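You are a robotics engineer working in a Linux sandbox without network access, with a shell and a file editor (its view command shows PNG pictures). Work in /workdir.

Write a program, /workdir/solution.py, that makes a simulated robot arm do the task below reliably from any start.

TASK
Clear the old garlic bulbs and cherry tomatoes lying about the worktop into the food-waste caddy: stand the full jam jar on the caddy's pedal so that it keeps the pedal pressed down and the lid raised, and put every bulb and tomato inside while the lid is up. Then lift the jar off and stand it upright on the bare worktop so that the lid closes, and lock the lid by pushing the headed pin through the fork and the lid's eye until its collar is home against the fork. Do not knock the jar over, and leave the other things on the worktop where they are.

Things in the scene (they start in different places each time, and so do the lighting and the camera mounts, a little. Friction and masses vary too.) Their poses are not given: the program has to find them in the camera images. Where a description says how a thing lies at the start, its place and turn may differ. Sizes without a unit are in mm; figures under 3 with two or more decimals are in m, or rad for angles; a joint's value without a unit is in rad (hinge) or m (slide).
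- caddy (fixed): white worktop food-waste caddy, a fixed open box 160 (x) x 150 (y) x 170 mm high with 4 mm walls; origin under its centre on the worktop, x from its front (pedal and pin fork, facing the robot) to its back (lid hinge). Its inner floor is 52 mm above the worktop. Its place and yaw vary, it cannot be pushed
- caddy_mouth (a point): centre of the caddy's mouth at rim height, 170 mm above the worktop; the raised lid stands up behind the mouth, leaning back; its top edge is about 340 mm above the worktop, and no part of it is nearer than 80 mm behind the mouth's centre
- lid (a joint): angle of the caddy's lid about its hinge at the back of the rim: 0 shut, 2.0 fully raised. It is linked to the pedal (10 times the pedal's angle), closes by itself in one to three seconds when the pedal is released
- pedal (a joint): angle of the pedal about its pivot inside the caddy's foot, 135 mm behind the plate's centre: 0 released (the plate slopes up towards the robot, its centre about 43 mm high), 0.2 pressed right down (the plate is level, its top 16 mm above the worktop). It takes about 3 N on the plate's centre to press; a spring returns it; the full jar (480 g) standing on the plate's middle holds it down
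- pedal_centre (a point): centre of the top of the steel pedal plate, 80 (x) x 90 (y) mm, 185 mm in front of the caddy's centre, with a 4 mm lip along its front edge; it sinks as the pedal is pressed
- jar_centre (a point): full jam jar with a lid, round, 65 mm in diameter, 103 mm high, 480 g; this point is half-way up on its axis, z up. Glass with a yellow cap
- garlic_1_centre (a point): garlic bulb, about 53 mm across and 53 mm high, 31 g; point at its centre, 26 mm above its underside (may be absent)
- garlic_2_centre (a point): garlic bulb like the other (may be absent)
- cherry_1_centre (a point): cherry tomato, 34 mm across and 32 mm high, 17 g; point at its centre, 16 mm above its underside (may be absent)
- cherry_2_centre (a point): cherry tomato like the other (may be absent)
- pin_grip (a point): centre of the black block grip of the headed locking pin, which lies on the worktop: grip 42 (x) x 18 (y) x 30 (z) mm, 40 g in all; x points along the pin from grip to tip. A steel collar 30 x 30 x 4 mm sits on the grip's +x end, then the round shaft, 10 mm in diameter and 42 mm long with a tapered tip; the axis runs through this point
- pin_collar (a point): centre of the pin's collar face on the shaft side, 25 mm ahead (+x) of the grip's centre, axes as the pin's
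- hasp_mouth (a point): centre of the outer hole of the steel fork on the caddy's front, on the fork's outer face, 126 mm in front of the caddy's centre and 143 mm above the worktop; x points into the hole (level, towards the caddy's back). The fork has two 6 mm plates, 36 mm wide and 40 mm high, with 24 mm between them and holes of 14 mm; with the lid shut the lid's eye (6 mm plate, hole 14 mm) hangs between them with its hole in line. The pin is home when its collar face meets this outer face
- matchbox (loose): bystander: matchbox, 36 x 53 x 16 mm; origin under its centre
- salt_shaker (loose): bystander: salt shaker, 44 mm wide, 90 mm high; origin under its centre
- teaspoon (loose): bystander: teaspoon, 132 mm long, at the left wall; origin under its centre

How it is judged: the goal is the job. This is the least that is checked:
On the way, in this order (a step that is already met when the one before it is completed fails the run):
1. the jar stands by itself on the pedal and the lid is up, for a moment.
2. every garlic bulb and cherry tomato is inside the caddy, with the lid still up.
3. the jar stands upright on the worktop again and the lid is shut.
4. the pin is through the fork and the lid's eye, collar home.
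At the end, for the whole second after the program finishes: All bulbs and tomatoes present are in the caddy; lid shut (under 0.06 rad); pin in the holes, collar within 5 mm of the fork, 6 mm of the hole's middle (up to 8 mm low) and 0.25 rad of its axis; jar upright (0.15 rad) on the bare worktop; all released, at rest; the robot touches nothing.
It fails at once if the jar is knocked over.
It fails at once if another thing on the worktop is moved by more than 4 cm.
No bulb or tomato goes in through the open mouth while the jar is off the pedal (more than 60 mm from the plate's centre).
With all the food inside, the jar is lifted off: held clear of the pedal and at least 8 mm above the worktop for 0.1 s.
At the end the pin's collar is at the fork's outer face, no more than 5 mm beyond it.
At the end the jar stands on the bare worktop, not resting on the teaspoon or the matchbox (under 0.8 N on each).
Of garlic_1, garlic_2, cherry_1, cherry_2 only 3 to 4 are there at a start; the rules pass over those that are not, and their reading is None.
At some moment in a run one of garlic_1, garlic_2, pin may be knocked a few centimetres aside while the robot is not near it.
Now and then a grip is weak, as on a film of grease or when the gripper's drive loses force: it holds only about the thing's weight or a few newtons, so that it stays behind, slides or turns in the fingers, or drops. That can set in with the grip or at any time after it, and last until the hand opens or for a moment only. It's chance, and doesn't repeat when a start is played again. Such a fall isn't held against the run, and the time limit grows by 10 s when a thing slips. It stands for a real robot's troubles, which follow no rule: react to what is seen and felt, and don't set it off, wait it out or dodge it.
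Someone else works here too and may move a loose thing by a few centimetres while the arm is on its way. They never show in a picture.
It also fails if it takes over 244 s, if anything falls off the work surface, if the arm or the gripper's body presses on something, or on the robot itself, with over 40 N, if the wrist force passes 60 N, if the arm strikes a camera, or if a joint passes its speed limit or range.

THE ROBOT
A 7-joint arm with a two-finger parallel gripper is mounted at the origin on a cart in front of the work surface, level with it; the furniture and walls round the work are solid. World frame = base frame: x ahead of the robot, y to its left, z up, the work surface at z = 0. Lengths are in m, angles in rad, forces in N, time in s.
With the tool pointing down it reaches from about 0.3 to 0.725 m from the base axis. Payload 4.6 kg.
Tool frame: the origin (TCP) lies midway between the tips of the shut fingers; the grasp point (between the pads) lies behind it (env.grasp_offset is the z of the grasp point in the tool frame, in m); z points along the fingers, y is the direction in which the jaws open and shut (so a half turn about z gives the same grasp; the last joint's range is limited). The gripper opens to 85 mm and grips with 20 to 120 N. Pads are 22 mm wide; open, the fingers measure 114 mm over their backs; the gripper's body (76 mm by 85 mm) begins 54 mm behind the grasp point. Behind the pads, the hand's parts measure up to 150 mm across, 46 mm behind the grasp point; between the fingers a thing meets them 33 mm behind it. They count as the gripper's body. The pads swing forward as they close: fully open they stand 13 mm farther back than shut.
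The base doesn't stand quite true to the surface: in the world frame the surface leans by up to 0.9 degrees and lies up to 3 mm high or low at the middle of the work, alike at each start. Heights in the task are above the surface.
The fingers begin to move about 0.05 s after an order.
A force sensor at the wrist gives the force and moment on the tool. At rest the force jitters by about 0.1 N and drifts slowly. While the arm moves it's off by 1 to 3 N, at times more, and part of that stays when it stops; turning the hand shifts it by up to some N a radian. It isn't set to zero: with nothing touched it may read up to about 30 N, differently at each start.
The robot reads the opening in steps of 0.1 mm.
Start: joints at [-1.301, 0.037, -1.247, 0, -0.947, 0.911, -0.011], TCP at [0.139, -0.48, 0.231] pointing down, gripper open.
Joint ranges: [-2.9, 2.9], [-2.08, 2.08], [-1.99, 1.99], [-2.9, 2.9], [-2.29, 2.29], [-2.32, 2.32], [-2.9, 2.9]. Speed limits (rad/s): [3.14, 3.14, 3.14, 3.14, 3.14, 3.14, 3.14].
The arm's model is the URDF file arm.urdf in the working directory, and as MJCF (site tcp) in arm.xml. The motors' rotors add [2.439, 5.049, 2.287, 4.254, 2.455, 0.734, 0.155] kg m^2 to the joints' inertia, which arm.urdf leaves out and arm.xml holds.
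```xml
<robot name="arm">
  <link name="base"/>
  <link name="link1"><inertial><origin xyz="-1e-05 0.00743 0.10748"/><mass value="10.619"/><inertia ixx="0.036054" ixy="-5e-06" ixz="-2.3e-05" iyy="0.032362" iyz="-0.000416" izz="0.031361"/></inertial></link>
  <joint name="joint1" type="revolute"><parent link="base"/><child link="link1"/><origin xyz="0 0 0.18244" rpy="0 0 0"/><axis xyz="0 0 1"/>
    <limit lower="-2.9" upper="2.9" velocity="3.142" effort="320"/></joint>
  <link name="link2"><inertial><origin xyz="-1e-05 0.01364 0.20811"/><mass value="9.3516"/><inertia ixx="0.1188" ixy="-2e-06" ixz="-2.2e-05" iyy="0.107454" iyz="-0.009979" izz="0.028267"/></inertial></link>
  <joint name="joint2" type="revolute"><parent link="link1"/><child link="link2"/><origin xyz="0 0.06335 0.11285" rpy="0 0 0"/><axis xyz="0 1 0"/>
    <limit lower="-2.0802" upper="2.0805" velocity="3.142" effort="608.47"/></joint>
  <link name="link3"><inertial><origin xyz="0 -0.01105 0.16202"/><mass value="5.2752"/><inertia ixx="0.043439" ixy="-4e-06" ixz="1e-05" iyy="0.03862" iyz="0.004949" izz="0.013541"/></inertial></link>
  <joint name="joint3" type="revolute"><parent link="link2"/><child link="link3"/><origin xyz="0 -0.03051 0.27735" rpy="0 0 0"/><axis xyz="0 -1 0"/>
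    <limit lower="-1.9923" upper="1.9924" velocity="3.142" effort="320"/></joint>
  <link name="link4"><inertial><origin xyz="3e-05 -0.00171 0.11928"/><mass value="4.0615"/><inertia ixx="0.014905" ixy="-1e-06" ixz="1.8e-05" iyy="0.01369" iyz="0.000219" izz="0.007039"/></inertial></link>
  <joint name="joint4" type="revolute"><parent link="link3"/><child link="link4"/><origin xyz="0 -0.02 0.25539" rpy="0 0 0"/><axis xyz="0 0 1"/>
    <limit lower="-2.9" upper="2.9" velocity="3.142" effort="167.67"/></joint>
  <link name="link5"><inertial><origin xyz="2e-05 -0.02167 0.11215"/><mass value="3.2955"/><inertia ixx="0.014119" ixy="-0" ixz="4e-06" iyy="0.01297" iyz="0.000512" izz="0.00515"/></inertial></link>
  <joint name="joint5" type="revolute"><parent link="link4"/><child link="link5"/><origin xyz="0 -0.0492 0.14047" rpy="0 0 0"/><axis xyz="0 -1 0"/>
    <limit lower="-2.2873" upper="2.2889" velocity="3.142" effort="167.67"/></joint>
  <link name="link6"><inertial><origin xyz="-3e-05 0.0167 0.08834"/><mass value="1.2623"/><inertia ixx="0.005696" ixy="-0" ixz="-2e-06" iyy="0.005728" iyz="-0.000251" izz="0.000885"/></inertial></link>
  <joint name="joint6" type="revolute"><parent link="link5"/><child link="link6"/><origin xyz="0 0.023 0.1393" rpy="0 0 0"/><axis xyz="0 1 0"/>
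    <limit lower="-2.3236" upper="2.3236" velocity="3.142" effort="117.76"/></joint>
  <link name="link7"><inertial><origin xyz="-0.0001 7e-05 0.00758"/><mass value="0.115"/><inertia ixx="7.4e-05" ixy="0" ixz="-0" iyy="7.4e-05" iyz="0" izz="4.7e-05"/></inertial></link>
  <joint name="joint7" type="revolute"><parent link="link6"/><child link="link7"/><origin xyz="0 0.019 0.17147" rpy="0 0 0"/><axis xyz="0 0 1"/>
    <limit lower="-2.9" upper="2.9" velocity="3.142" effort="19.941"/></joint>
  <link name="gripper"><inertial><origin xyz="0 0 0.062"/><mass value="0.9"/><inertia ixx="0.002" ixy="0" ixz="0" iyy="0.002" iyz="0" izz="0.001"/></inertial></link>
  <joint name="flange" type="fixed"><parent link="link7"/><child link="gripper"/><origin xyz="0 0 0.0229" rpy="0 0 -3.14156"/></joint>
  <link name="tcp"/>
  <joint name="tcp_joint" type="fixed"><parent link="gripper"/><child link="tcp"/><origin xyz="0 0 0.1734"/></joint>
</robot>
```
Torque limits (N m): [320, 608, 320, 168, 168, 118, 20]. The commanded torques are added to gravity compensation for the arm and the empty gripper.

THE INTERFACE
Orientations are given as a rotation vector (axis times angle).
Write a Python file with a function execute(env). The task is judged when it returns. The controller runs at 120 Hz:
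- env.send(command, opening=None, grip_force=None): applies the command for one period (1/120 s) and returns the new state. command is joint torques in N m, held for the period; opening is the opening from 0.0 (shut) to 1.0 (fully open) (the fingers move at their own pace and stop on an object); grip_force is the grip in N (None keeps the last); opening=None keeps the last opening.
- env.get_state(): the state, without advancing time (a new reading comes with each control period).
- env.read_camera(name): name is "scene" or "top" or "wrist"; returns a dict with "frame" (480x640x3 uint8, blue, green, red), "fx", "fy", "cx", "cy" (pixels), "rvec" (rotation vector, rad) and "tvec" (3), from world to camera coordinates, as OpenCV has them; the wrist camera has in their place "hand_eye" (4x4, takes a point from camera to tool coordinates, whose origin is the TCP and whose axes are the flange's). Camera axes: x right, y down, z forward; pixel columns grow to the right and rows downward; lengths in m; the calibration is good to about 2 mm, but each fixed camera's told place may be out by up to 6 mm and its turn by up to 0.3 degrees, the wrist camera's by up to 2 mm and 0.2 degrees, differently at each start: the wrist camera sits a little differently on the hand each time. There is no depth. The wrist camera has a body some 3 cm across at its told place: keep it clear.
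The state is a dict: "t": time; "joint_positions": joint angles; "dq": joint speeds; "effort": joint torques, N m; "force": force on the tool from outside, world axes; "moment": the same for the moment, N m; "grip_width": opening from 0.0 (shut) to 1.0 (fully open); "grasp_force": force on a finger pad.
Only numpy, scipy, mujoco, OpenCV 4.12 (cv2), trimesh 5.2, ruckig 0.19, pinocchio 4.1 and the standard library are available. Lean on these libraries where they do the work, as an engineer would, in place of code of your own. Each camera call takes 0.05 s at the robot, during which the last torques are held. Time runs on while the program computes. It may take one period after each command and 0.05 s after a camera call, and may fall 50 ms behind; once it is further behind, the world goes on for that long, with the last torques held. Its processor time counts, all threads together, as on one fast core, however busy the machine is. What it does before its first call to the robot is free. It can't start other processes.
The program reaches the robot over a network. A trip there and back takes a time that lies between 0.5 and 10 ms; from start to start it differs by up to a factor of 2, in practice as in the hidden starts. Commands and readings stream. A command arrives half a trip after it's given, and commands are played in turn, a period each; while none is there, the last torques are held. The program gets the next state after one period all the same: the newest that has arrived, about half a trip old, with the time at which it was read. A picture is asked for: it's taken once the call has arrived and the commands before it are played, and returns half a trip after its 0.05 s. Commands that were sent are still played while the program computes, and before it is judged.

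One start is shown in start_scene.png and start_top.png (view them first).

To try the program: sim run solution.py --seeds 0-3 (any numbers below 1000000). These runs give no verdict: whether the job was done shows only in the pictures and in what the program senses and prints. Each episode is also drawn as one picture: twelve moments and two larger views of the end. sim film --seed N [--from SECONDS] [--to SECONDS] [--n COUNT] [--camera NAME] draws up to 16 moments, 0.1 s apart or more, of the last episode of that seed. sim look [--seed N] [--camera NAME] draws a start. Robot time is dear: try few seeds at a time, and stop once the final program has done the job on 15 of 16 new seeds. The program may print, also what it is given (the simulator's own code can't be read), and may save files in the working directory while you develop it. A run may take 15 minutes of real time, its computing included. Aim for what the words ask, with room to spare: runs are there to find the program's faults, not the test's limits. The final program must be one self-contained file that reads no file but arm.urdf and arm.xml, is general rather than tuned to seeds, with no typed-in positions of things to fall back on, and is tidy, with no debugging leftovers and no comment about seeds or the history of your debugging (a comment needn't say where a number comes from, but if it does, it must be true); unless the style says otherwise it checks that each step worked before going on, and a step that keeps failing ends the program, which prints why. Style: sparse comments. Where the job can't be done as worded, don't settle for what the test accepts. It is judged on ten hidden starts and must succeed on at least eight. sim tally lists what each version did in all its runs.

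View /workdir/start_scene.png

View /workdir/start_top.png

```bash
cd /workdir; ls -la; cat arm.xml; sim --help; nproc; python -V
```

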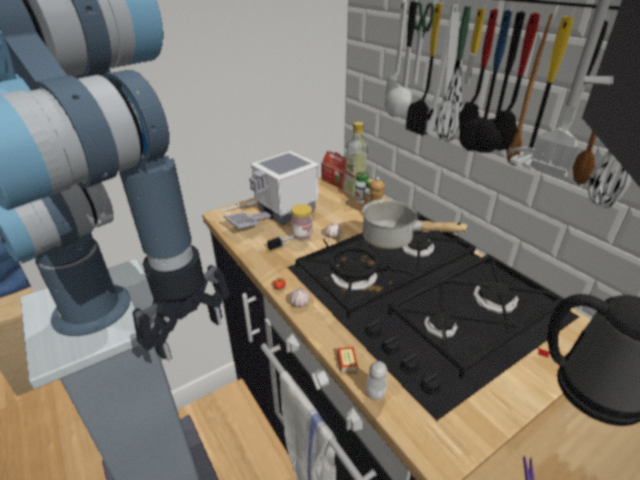

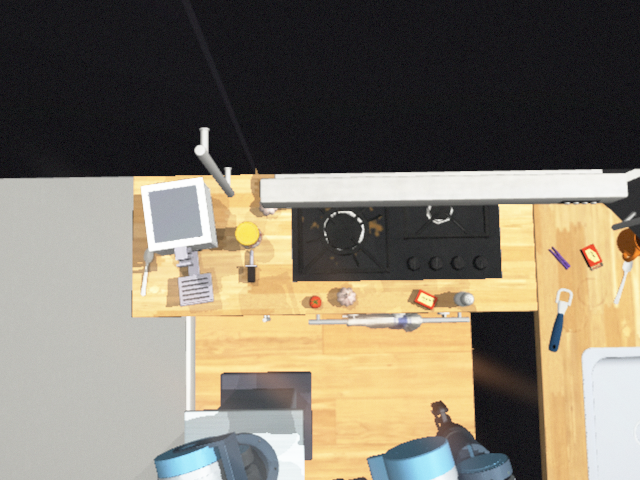

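```text
total 952
drwxr-xr-x  3 agent agent   4096 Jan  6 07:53 .
drwxr-xr-x 23 root  root    4096 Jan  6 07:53 ..
-rw-r--r--  1 agent agent   3485 Jan  1  1970 arm.urdf
-rw-r--r--  1 agent agent   2422 Jan  1  1970 arm.xml
drwxr-xr-x  2 agent agent   4096 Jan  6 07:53 pics
-rw-r--r--  1 agent agent 479804 Jan  1  1970 start_scene.png
-rw-r--r--  1 agent agent 469711 Jan  1  1970 start_top.png
<mujoco model="arm">
  <compiler angle="radian" eulerseq="XYZ"/>
  <worldbody>
    <body name="link1" pos="0 0 0.18244" euler="0 0 0">
      <joint name="joint1" axis="0 0 1" range="-2.9 2.9" armature="2.44"/>
      <inertial pos="-1e-05 0.00743 0.10748" mass="10.619" fullinertia="0.036054 0.032362 0.031361 -5e-06 -2.3e-05 -0.000416"/>
      <body name="link2" pos="0 0.06335 0.11285" euler="0 0 0">
        <joint name="joint2" axis="0 1 0" range="-2.0802 2.0805" armature="5.05"/>
        <inertial pos="-1e-05 0.01364 0.20811" mass="9.3516" fullinertia="0.1188 0.107454 0.028267 -2e-06 -2.2e-05 -0.009979"/>
        <body name="link3" pos="0 -0.03051 0.27735" euler="0 0 0">
          <joint name="joint3" axis="0 -1 0" range="-1.9923 1.9924" armature="2.29"/>
          <inertial pos="0 -0.01105 0.16202" mass="5.2752" fullinertia="0.043439 0.03862 0.013541 -4e-06 1e-05 0.004949"/>
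          <body name="link4" pos="0 -0.02 0.25539" euler="0 0 0">
            <joint name="joint4" axis="0 0 1" range="-2.9 2.9" armature="4.25"/>
            <inertial pos="3e-05 -0.00171 0.11928" mass="4.0615" fullinertia="0.014905 0.01369 0.007039 -1e-06 1.8e-05 0.000219"/>
            <body name="link5" pos="0 -0.0492 0.14047" euler="0 0 0">
              <joint name="joint5" axis="0 -1 0" range="-2.2873 2.2889" armature="2.46"/>
              <inertial pos="2e-05 -0.02167 0.11215" mass="3.2955" fullinertia="0.014119 0.01297 0.00515 -0 4e-06 0.000512"/>
              <body name="link6" pos="0 0.023 0.1393" euler="0 0 0">
                <joint name="joint6" axis="0 1 0" range="-2.3236 2.3236" armature="0.734"/>
                <inertial pos="-3e-05 0.0167 0.08834" mass="1.2623" fullinertia="0.005696 0.005728 0.000885 -0 -2e-06 -0.000251"/>
                <body name="link7" pos="0 0.019 0.17147" euler="0 0 0">
                  <joint name="joint7" axis="0 0 1" range="-2.9 2.9" armature="0.155"/>
                  <inertial pos="-0.0001 7e-05 0.00758" mass="0.115" fullinertia="7.4e-05 7.4e-05 4.7e-05 0 -0 0"/>
                  <body name="gripper" pos="0 0 0.0229" euler="0 0 -3.14156">
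                    <inertial pos="0 0 0.062" mass="0.9" diaginertia="0.002 0.002 0.001"/>
                    <site name="tcp" pos="0 0 0.1734"/>
                  </body>
                </body>
              </body>
            </body>
          </body>
        </body>
      </body>
    </body>
  </worldbody>
</mujoco>usage: sim [-h] {run,look,film,tally} ...

positional arguments:
  {run,look,film,tally}

options:
  -h, --help            show this help message and exit
4
Python 3.13.15
```

```bash
cd /workdir; for c in run look film tally; do sim $c --help; done; for s in 1 2 3 4 5 6; do sim look --seed $s --camera top;  sim look --seed $s --camera scene; done; sim look --seed 1 --camera wrist; ls pics
```

```text
usage: sim run [-h] [--seeds SEEDS] [--film] program

positional arguments:
  program

options:
  -h, --help     show this help message and exit
  --seeds SEEDS
  --film
usage: sim look [-h] [--seed SEED] [--camera CAMERA]

options:
  -h, --help       show this help message and exit
  --seed SEED
  --camera CAMERA
usage: sim film [-h] [--seed SEED] [--from START] [--to STOP] [--n N]
                [--camera CAMERA]

options:
  -h, --help       show this help message and exit
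  --seed SEED
  --from START
  --to STOP
  --n N
  --camera CAMERA
usage: sim tally [-h] [program]

positional arguments:
  program

options:
  -h, --help  show this help message and exit
picture: /workdir/pics/look_1.png
picture: /workdir/pics/look_2.png
picture: /workdir/pics/look_3.png
picture: /workdir/pics/look_4.png
picture: /workdir/pics/look_5.png
picture: /workdir/pics/look_6.png
picture: /workdir/pics/look_7.png
picture: /workdir/pics/look_8.png
picture: /workdir/pics/look_9.png
picture: /workdir/pics/look_10.png
picture: /workdir/pics/look_11.png
picture: /workdir/pics/look_12.png
picture: /workdir/pics/look_13.png
look_1.png
look_10.png
look_11.png
look_12.png
look_13.png
look_2.png
look_3.png
look_4.png
look_5.png
look_6.png
look_7.png
look_8.png
look_9.png
```

```bash
cd /workdir; cat > mont.py <<'E'
import cv2,sys,numpy as np
out=sys.argv[1]; n=int(sys.argv[2]); im=[cv2.imread(f) for f in sys.argv[3:]]
while len(im)%n: im.append(im[0]*0)
cv2.imwrite(out,np.vstack([np.hstack(im[i:i+n]) for i in range(0,len(im),n)]))
E
python -c "
import cv2,numpy as np
t=[cv2.resize(cv2.imread(f'pics/look_{i}.png')[150:340,110:550],None,fx=2,fy=2,interpolation=cv2.INTER_CUBIC) for i in (1,3,5,7,9,11)]
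cv2.imwrite('a.png',np.vstack([np.hstack(t[i:i+2]) for i in (0,2,4)]))
t=[cv2.resize(cv2.imread(f'pics/look_{i}.png')[120:420,180:480],None,fx=2,fy=2,interpolation=cv2.INTER_CUBIC) for i in (2,4,6,8,10,12)]
cv2.imwrite('b.png',np.vstack([np.hstack(t[i:i+3]) for i in (0,3)]))
"
```

View /workdir/a.png

View /workdir/b.png

View /workdir/pics/look_13.png

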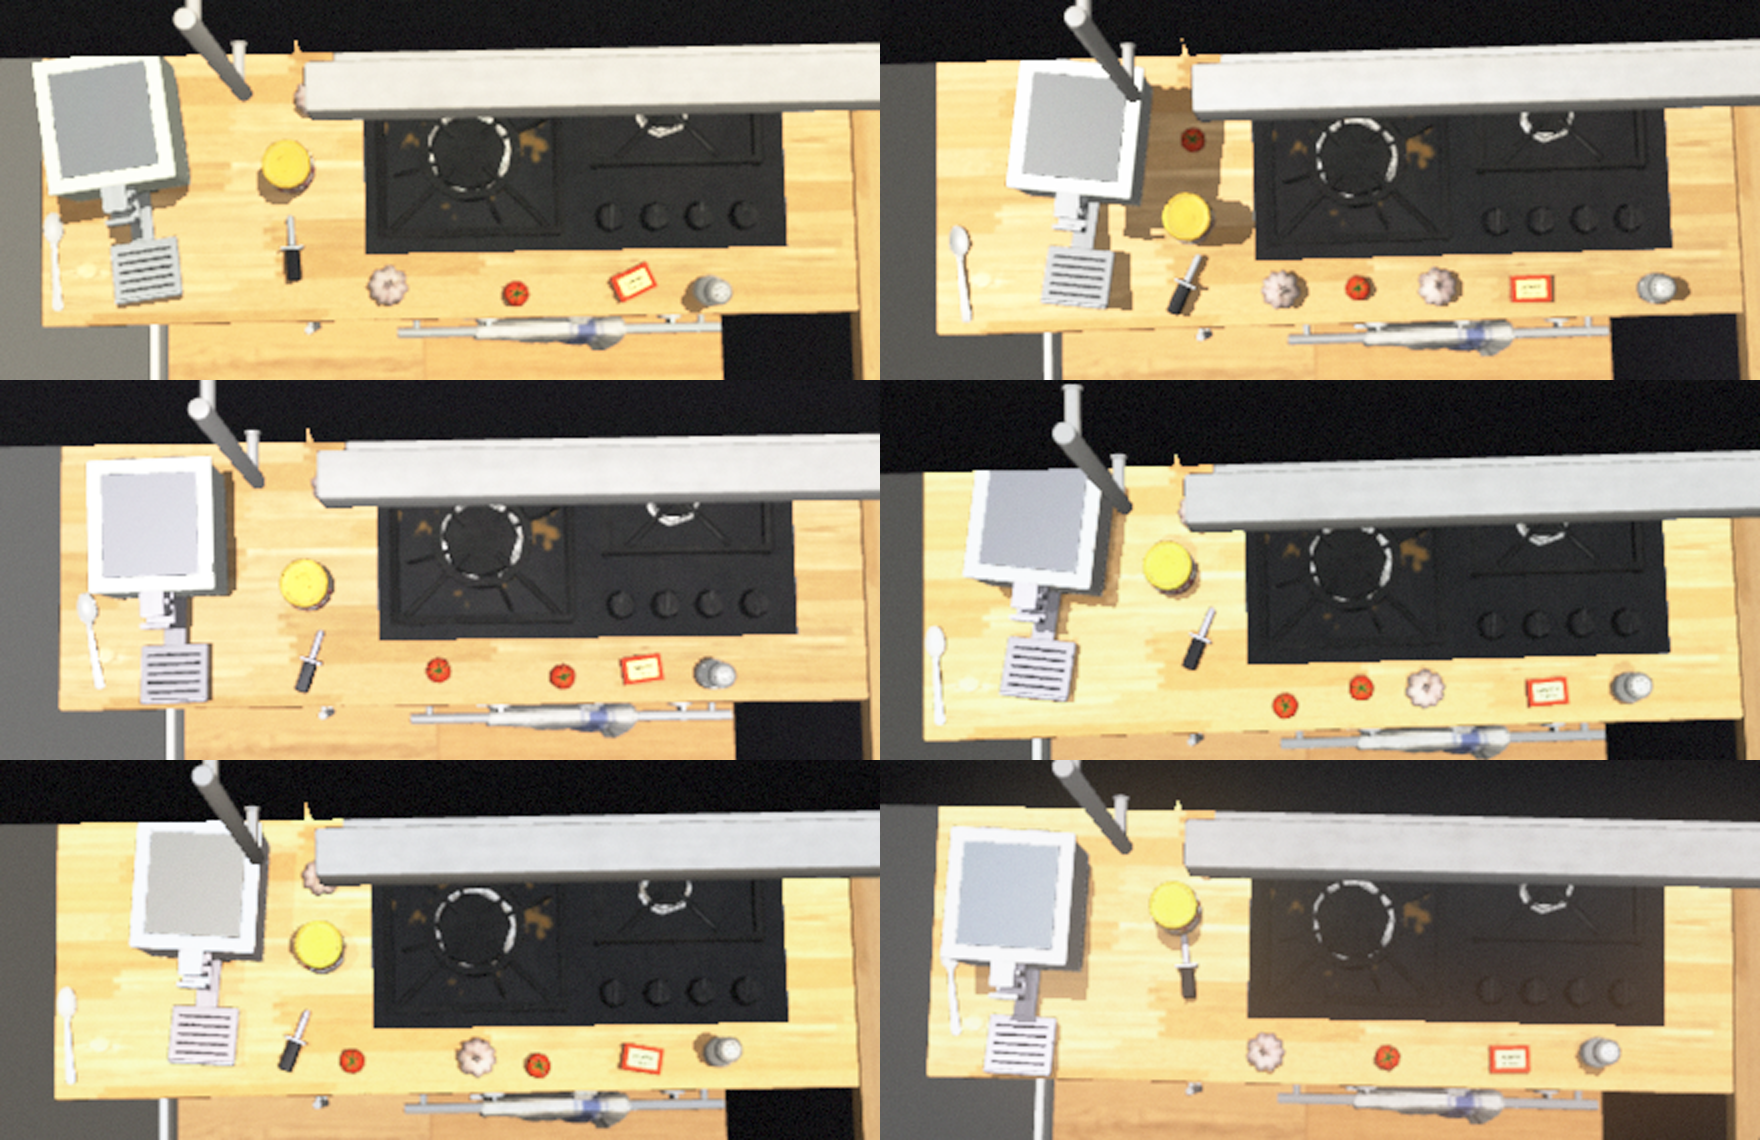

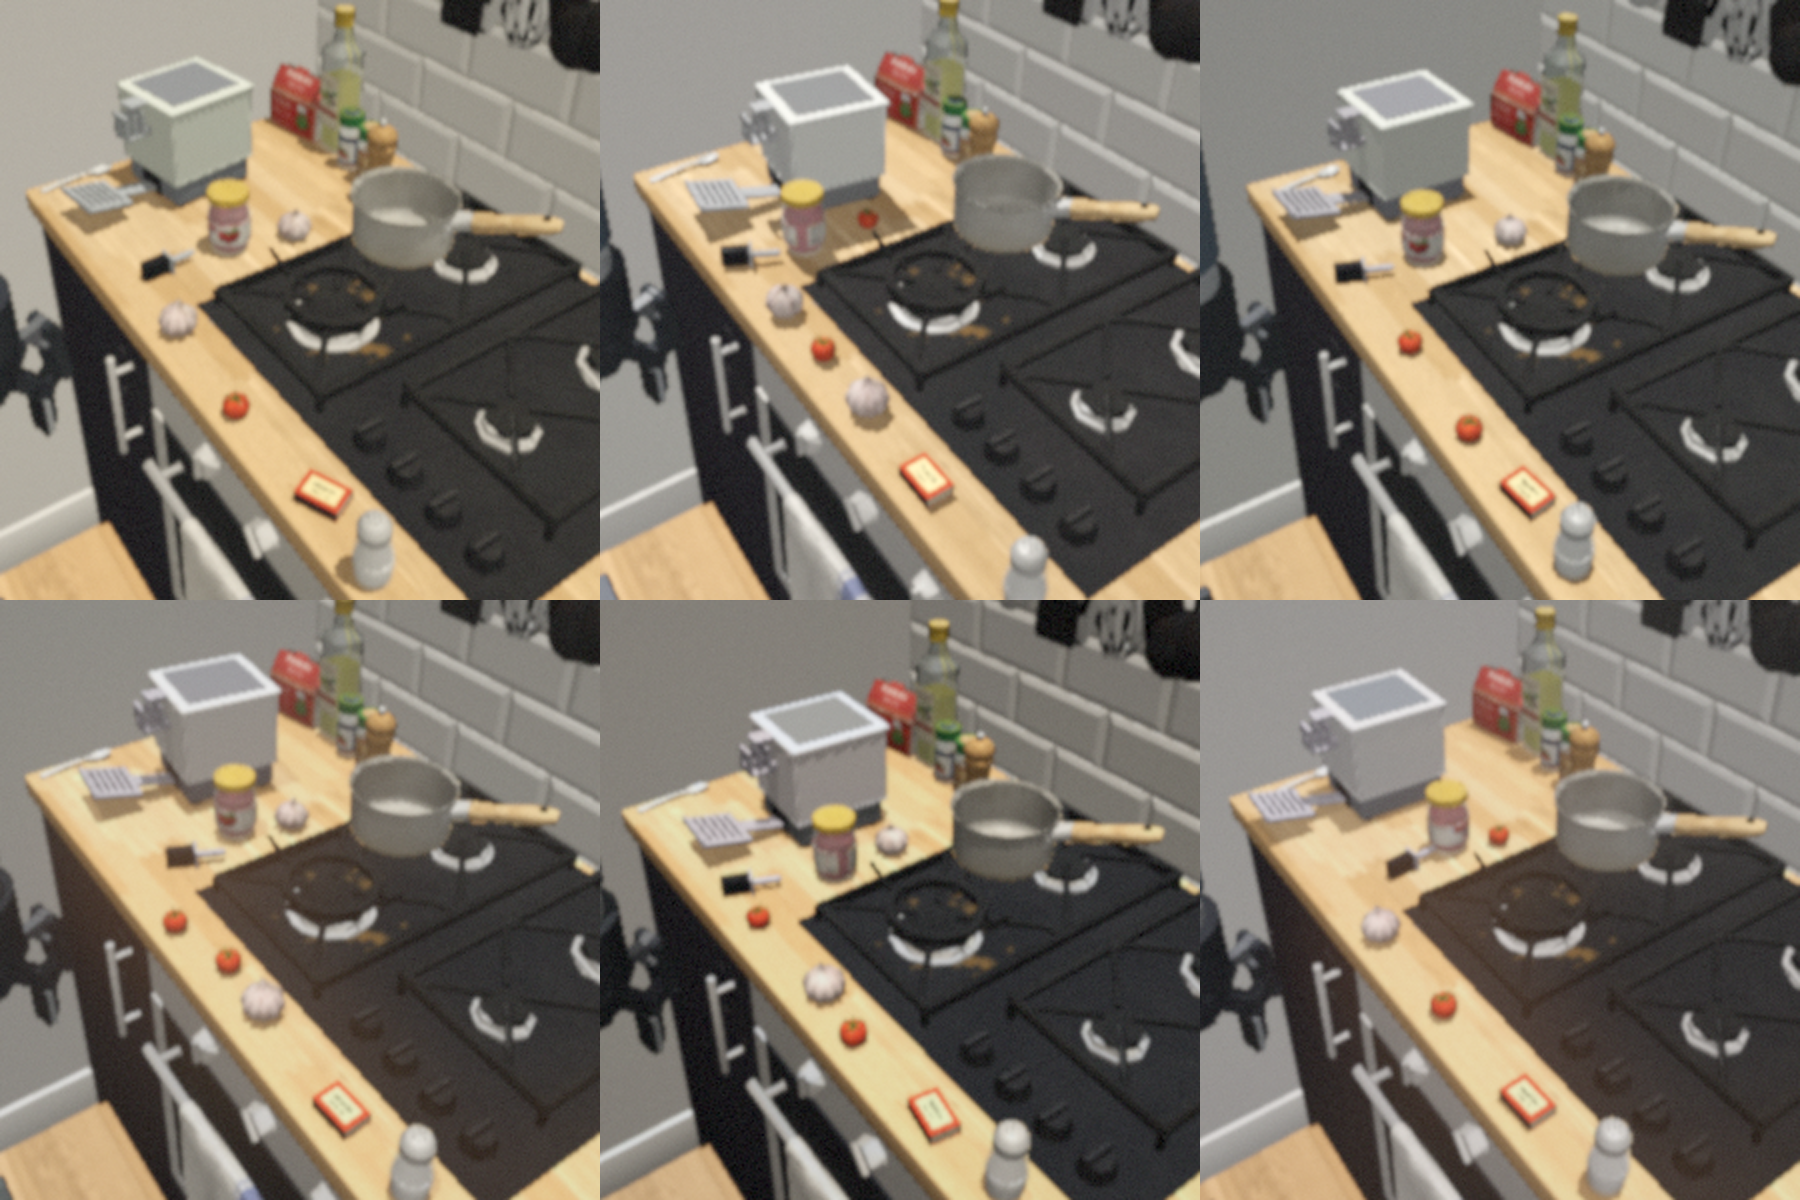

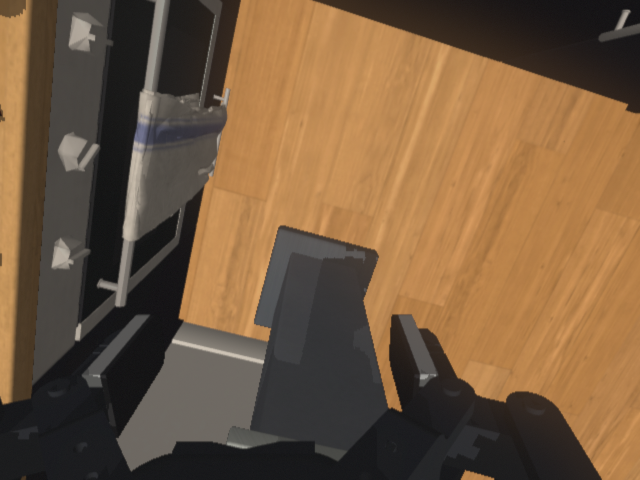

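```bash
cd /workdir; mkdir -p d; cat > p0.py <<'E'
import numpy as np, pickle, time
def execute(env):
    s=env.get_state(); print(s, env.grasp_offset, [a for a in dir(env) if a[0]!='_'])
    d={}
    for n in ("scene","top","wrist"):
        c=env.read_camera(n); d[n]=c
        print(n,{k:v for k,v in c.items() if k!='frame'})
    print(env.send(np.zeros(7)))
    pickle.dump(d,open('d/c0.pkl','wb'))
E
sim run p0.py --seeds 1
```

```text
seed 1: ran (1.48 s)
  peaks (forces smoothed over 0.04 s; joint_speed as a share of its limit): {'wrist_N': 0.06, 'joint_speed': 0.0}
  printed:
    {'t': 0.0, 'joint_positions': array([-1.30129541e+00,  3.71849213e-02, -1.24720720e+00,  5.47707082e-05,
           -9.47182811e-01,  9.10700122e-01, -1.13033658e-02]), 'dq': array([-7.42080211e-04, -3.88897002e-05,  9.33456802e-04,  7.18168128e-04,
            5.15343448e-04,  6.75438501e-04,  3.79204094e-04]), 'effort': array([-4.29001174e-01, -5.07971433e+01,  4.82905584e+01, -2.52102191e+00,
            5.26303362e+00,  2.81393128e-02,  3.49419485e-03]), 'force': array([ 0.56239816, -4.05080991, -1.77715516]), 'moment': array([ 0.01265221, -0.01188994,  0.01264863]), 'grasp_force': 0.0, 'grip_width': 0.999519906323185} -0.0187 ['Unreachable', 'get_state', 'grasp_offset', 'read_camera', 'send']
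    scene {'fx': 420.6135535302819, 'fy': 420.6135535302819, 'cx': 318.4138184128308, 'cy': 232.088637436046, 'rvec': array([ 2.0856304 , -0.6274854 ,  0.34663835]), 'tvec': array([-0.60019319,  0.20236187,  1.03573565])}
    top {'fx': 637.3209012996915, 'fy': 637.3209012996915, 'cx': 312.9689957572301, 'cy': 244.88525682490615, 'rvec': array([ 2.16009726, -2.20168801,  0.10031302]), 'tvec': array([-0.17233588,  0.57417229,  1.68024052])}
    wrist {'fx': 393.00021516379525, 'fy': 393.00021516379525, 'cx': 321.4987542614741, 'cy': 237.7745675296073, 'hand_eye': array([[ 1.09824676e-03, -9.50586108e-01, -3.10459088e-01,
             8.04030238e-02],
           [ 9.99998888e-01,  7.30630157e-04,  1.30039246e-03,
             1.56666828e-02],
           [-1.00930423e-03, -3.10460170e-01,  9.50585853e-01,
            -1.43788801e-01],
           [ 0.00000000e+00,  0.00000000e+00,  0.00000000e+00,
             1.00000000e+00]])}
    {'t': 0.175, 'joint_positions': array([-1.30129677e+00,  3.71851030e-02, -1.24721057e+00,  5.74138624e-05,
           -9.47178135e-01,  9.10683881e-01, -1.13001587e-02]), 'dq': array([ 3.54708338e-04, -1.67837755e-04, -7.91955553e-05, -4.80067174e-04,
           -6.19948493e-04, -6.50879878e-04, -5.64142242e-04]), 'effort': array([-4.22499611e-01, -5.10103215e+01,  4.84612170e+01, -2.52969152e+00,
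            5.28041933e+00,  1.61927357e-02,  6.89086308e-03]), 'force': array([ 0.59714378, -4.05689014, -1.88496776]), 'moment': array([0.01279875, 0.00125984, 0.01143143]), 'grasp_force': 0.0, 'grip_width': 0.999519906323185}
seed 1 drawn, picture: /workdir/pics/film_1_1.png
1 run
```

```bash
cd /workdir; cat > g.py <<'E'
import numpy as np,pickle,cv2,mujoco
np.set_printoptions(precision=4,suppress=True,linewidth=150)
d=pickle.load(open('d/c0.pkl','rb'))
def ray(c,u,v):
    R=cv2.Rodrigues(c['rvec'])[0]; o=-R.T@c['tvec']
    return o,R.T@np.array([(u-c['cx'])/c['fx'],(v-c['cy'])/c['fy'],1])
def bp(c,u,v,z):
    o,r=ray(c,u,v); return o+r*(z-o[2])/r[2]
if __name__=='__main__':
  for n in('scene','top'): print(n,ray(d[n],320,240))
  T=d['top']
  f=lambda u,v,z:bp(T,u/2+110,v/2+150,z)
  for n,a in dict(jar=(286,165,.103),pin=(292,262,.03),ped=(146,270,.043),caddy=(103,120,.174),gar=(388,286,.026),ch=(515,292,.016),mb=(633,281,.016),salt=(716,292,.09),cornerFL=(43,326,0),FR=(858,312,0),hobFL=(366,253,0),hobFR=(786,244,0),hobL=(363,120,0)).items(): print(n,f(*a))
  for z in (.4,.5,.6,.7,.8,1,1.2): print(z,f(308,118,z),f(305,66,z),f(245,97,z),f(185,17,z),f(300,53,z))
  m=mujoco.MjModel.from_xml_path('arm.xml');D=mujoco.MjData(m)
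  D.qpos[:]=[-1.301, 0.037, -1.247, 0, -0.947, 0.911, -0.011];mujoco.mj_forward(m,D);print(D.xpos,D.site_xmat.reshape(3,3))
  cv2.imwrite('a.png',cv2.resize(d['scene']['frame'],None,fx=2,fy=2,interpolation=cv2.INTER_CUBIC))
E
python g.py
```

View /workdir/pics/film_1_1.png

View /workdir/a.png

```text
scene (array([ 0.0778, -0.9543,  0.7464]), array([ 0.4634,  0.6795, -0.5691]))
top (array([ 0.4257, -0.1705,  1.724 ]), array([ 0.0925, -0.0186, -0.9956]))
jar [ 0.5988 -0.03    0.103 ]
pin [ 0.477  -0.0302  0.03  ]
ped [0.4698 0.1607 0.043 ]
caddy [0.6508 0.1871 0.174 ]
gar [ 0.4429 -0.1569  0.026 ]
ch [ 0.4317 -0.3264  0.016 ]
mb [ 0.4433 -0.4847  0.016 ]
salt [ 0.4265 -0.577   0.09  ]
cornerFL [0.3985 0.3075 0.    ]
FR [ 0.3959 -0.7901  0.    ]
hobFL [ 0.4882 -0.1278  0.    ]
hobFR [ 0.4895 -0.6969  0.    ]
hobL [ 0.6695 -0.1267  0.    ]
0.4 [ 0.6161 -0.0794  0.4   ] [ 0.6713 -0.0769  0.4   ] [ 0.6395 -0.0136  0.4   ] [0.7258 0.0488 0.4   ] [ 0.6852 -0.0718  0.4   ]
0.5 [ 0.6017 -0.0862  0.5   ] [ 0.6527 -0.084   0.5   ] [ 0.6234 -0.0255  0.5   ] [0.7031 0.0322 0.5   ] [ 0.6656 -0.0793  0.5   ]
0.6 [ 0.5873 -0.0931  0.6   ] [ 0.6342 -0.0911  0.6   ] [ 0.6072 -0.0373  0.6   ] [0.6805 0.0157 0.6   ] [ 0.646  -0.0867  0.6   ]
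0.7 [ 0.573 -0.1    0.7  ] [ 0.6156 -0.0981  0.7   ] [ 0.5911 -0.0492  0.7   ] [ 0.6578 -0.0009  0.7   ] [ 0.6264 -0.0942  0.7   ]
0.8 [ 0.5586 -0.1069  0.8   ] [ 0.5971 -0.1052  0.8   ] [ 0.5749 -0.061   0.8   ] [ 0.6351 -0.0175  0.8   ] [ 0.6068 -0.1016  0.8   ]
1 [ 0.5298 -0.1207  1.    ] [ 0.56   -0.1193  1.    ] [ 0.5426 -0.0847  1.    ] [ 0.5898 -0.0506  1.    ] [ 0.5676 -0.1166  1.    ]
1.2 [ 0.501  -0.1344  1.2   ] [ 0.5229 -0.1335  1.2   ] [ 0.5103 -0.1084  1.2   ] [ 0.5445 -0.0837  1.2   ] [ 0.5284 -0.1315  1.2   ]
[[ 0.      0.      0.    ]
 [ 0.      0.      0.1824]
 [ 0.0611  0.0169  0.2953]
 [ 0.0344 -0.0011  0.5725]
 [ 0.0804 -0.2426  0.6447]
 [ 0.0689 -0.3855  0.6844]
 [ 0.1204 -0.4855  0.599 ]
 [ 0.1387 -0.4803  0.4275]
 [ 0.1387 -0.4803  0.4046]] [[ 0.2771 -0.9608 -0.0001]
 [-0.9608 -0.2771  0.0004]
 [-0.0004 -0.     -1.    ]]
```

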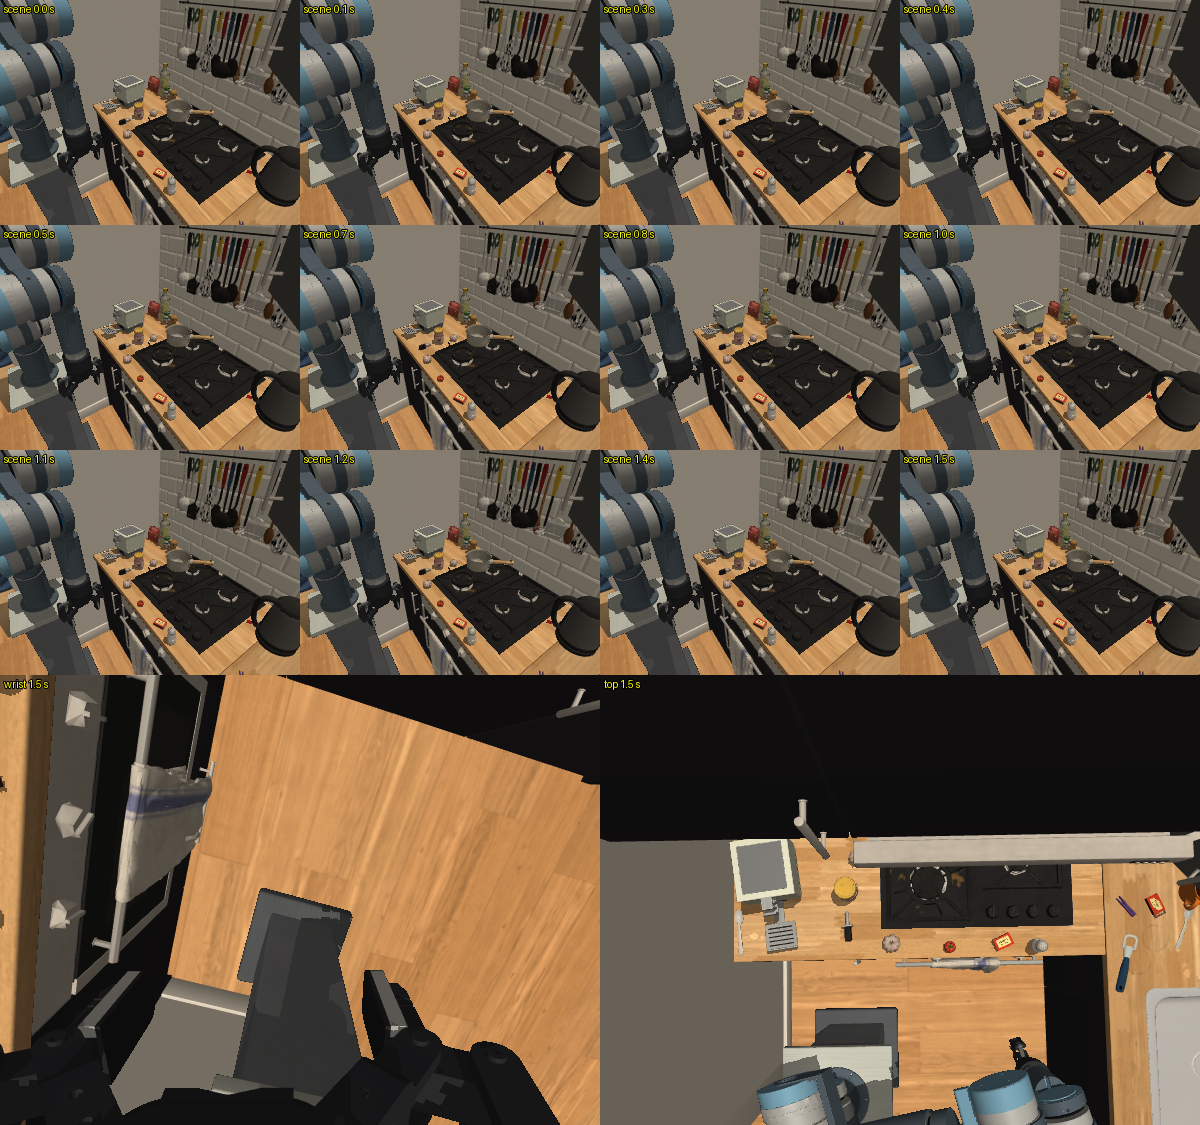

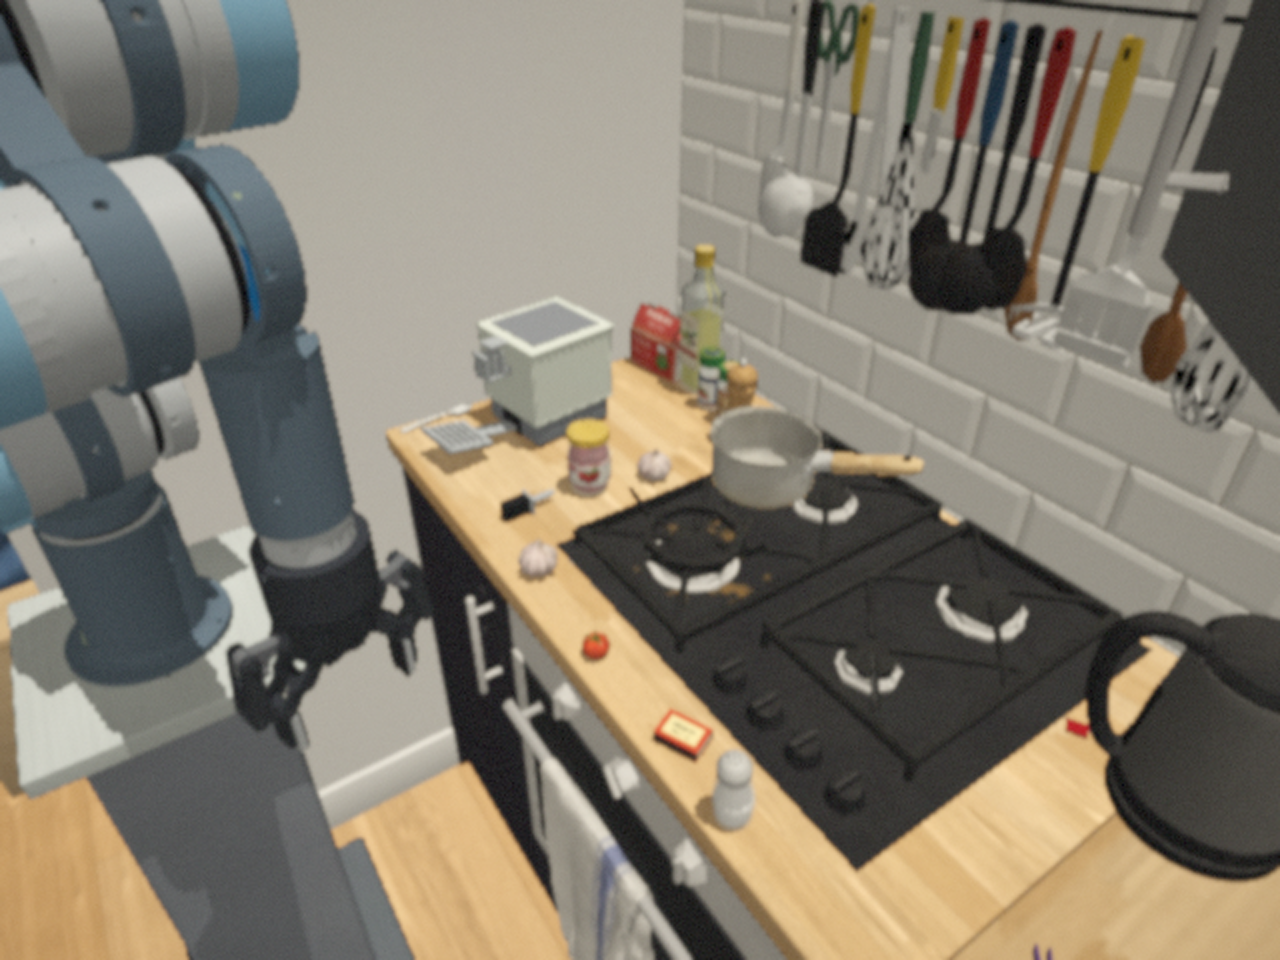

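```bash
cd /workdir; cat > core.py <<'E'
import numpy as np, mujoco, cv2, pickle
from scipy.spatial.transform import Rotation as Rot
DT=1/120
def tool_R(yaw,tilt=0.):
    return (Rot.from_euler('ZY',[yaw,-tilt])*Rot.from_euler('X',np.pi)).as_matrix()
class Arm:
    def __init__(s,env):
        s.env=env; s.m=mujoco.MjModel.from_xml_path('arm.xml'); s.m.opt.gravity[:]=0; s.d=mujoco.MjData(s.m)
        s.st=env.get_state(); s.q=np.array(s.st['joint_positions']); s.dq=np.zeros(7); s.I=np.zeros(7); s.log=[]; s.shots=[]
        s.M=np.zeros((7,7))
    def fk(s,q):
        s.d.qpos[:]=q; mujoco.mj_kinematics(s.m,s.d); return s.d.site_xpos[0].copy(), s.d.site_xmat[0].reshape(3,3).copy()
    def ik(s,p,R,q,n=200):
        q=q.copy(); J=np.zeros((6,7))
        for _ in range(n):
            pp,RR=s.fk(q); mujoco.mj_comPos(s.m,s.d); mujoco.mj_jacSite(s.m,s.d,J[:3],J[3:],0)
            e=np.r_[p-pp,cv2.Rodrigues(R@RR.T)[0].ravel()]
            A=np.vstack([J,[0,0,.6,0,-1,0,0]]); e=np.r_[e,q[4]-.6*q[2]+.1]
            dq=np.linalg.solve(A.T@A+1e-5*np.eye(7),A.T@e); q+=dq*min(1,.2/(abs(dq).max()+1e-9))
        return q
    def tick(s,q,dq,ddq,**k):
        st=s.st; s.d.qpos[:]=q; s.d.qvel[:]=dq; mujoco.mj_forward(s.m,s.d)
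        lag=1.5*DT
        e=q-dq*lag-st['joint_positions']; de=dq-ddq*lag-st['dq']
        s.I+=e*DT*1200
        a=ddq+300*e+28*de+s.I; tau=np.zeros(7); mujoco.mj_mulM(s.m,s.d,tau,a); tau+=s.d.qfrc_bias
        s.st=s.env.send(tau,**k); s.q=q
        s.log.append(np.r_[s.st['t'],q,dq,tau,s.st['joint_positions'],s.st['dq'],s.st['force'],s.st['grip_width'],s.st['grasp_force'],ddq])
    def movej(s,q1,T):
        q0=s.q.copy(); D=np.array(q1)-q0
        for i in range(1,int(T/DT)+1):
            u=i/int(T/DT); s.tick(q0+D*(10*u**3-15*u**4+6*u**5),D*(30*u**2-60*u**3+30*u**4)/T,D*(60*u-180*u**2+120*u**3)/T**2)
    def hold(s,T,**k):
        for i in range(int(T/DT)): s.tick(s.q,np.zeros(7),np.zeros(7),**k)
    def shot(s,name='wrist'):
        c=s.env.read_camera(name); 
        if name=='wrist':
            p,R=s.fk(s.st['joint_positions']); c['R']=R@c['hand_eye'][:3,:3]; c['o']=p+R@c['hand_eye'][:3,3]; c['tcp']=(p,R)
        else:
            c['R']=cv2.Rodrigues(c['rvec'])[0].T; c['o']=-c['R']@c['tvec']
        s.shots.append(c); s.hold(.05)
E
cat > p1.py <<'E'
import sys; sys.path.insert(0,'/workdir')
from core import *
def execute(env):
    a=Arm(env)
    def go(q,T=2.5):
        a.movej(q,T); a.hold(.6); a.shot(); print(np.round(a.q,2),np.round(a.st['joint_positions']-a.q,5),a.fk(a.q)[0].round(3))
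    try:
        go([-.8,-.6,-1.2,0,-1.3,0,0],3)
        go([-.4,-.6,-1.2,0,-1.3,0,0],1.5)
        go([0.1,-.6,-1.2,0,-1.3,0,0],1.5)
        go([-.3,-.6,-1.6,0,-1.3,0.2,0],1.5)
        for p,y,t in [((.46,-.3,.2),0,.3),((.5,0,.22),0,.3),((.48,.13,.24),0,.3),((.48,.13,.22),0,.8)]:
            go(a.ik(np.array(p),tool_R(y,t),a.q))
        a.hold(1,opening=0); a.shot(); a.shot('top'); a.shot('scene')
    finally:
        pickle.dump((np.array(a.log),a.shots),open('d/p1.pkl','wb'))
E
python - <<'E'
from core import *
class E:
    def get_state(s): return dict(joint_positions=np.array([-1.301, 0.037, -1.247, 0, -0.947, 0.911, -0.011]))
a=Arm(E())
for p,y,t in [((.46,-.3,.2),0,.3),((.5,0,.22),0,.3),((.48,.13,.24),0,.3),((.48,.13,.22),0,.8),((.7,-.05,.01),0,0),((.43,-.05,.0),0,0),((.63,.19,.22),0,.4),((.5,.19,.13),0,0)]:
    q=a.ik(np.array(p),tool_R(y,t),a.q);print(q.round(2),a.fk(q)[0].round(3),a.d.xpos[3:7].round(2).tolist())
E
```

```text
[-0.77 -0.09 -1.47  0.21 -0.98  0.57 -0.75] [ 0.46 -0.3   0.2 ] [[0.0, 0.04, 0.57], [0.17, -0.15, 0.62], [0.24, -0.28, 0.64], [0.34, -0.31, 0.55]]
[-0.02 -0.32 -1.61  0.   -1.06  0.49 -0.02] [ 0.5  -0.    0.22] [[-0.09, 0.03, 0.56], [0.16, 0.01, 0.63], [0.29, -0.04, 0.67], [0.39, -0.02, 0.57]]
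[ 0.35 -0.32 -1.57 -0.1  -1.04  0.56  0.34] [0.48 0.13 0.24] [[-0.09, 0.0, 0.56], [0.14, 0.07, 0.64], [0.28, 0.07, 0.69], [0.38, 0.11, 0.59]]
[ 0.82 -0.77 -2.13 -0.59 -1.38 -0.14  0.86] [0.48 0.13 0.22] [[-0.16, -0.12, 0.49], [0.03, 0.05, 0.55], [0.15, 0.12, 0.6], [0.23, 0.12, 0.49]]
[-0.08  0.79 -0.84 -0.   -0.61  0.9  -0.08] [ 0.7  -0.05  0.01] [[0.2, 0.02, 0.49], [0.45, -0.02, 0.47], [0.59, -0.08, 0.46], [0.7, -0.07, 0.38]]
[-0.13  0.03 -1.72  0.   -1.13  0.26 -0.13] [ 0.43 -0.05  0.  ] [[0.01, 0.03, 0.57], [0.26, -0.02, 0.53], [0.39, -0.09, 0.5], [0.43, -0.07, 0.37]]
[ 0.39  0.09 -1.29 -0.15 -0.87  0.51  0.39] [0.63 0.19 0.22] [[0.01, 0.04, 0.57], [0.25, 0.12, 0.62], [0.4, 0.13, 0.65], [0.49, 0.17, 0.56]]
[ 0.35  0.16 -1.33 -0.   -0.9   0.75  0.35] [0.5  0.19 0.13] [[0.03, 0.05, 0.57], [0.28, 0.12, 0.59], [0.43, 0.12, 0.6], [0.51, 0.17, 0.5]]
```

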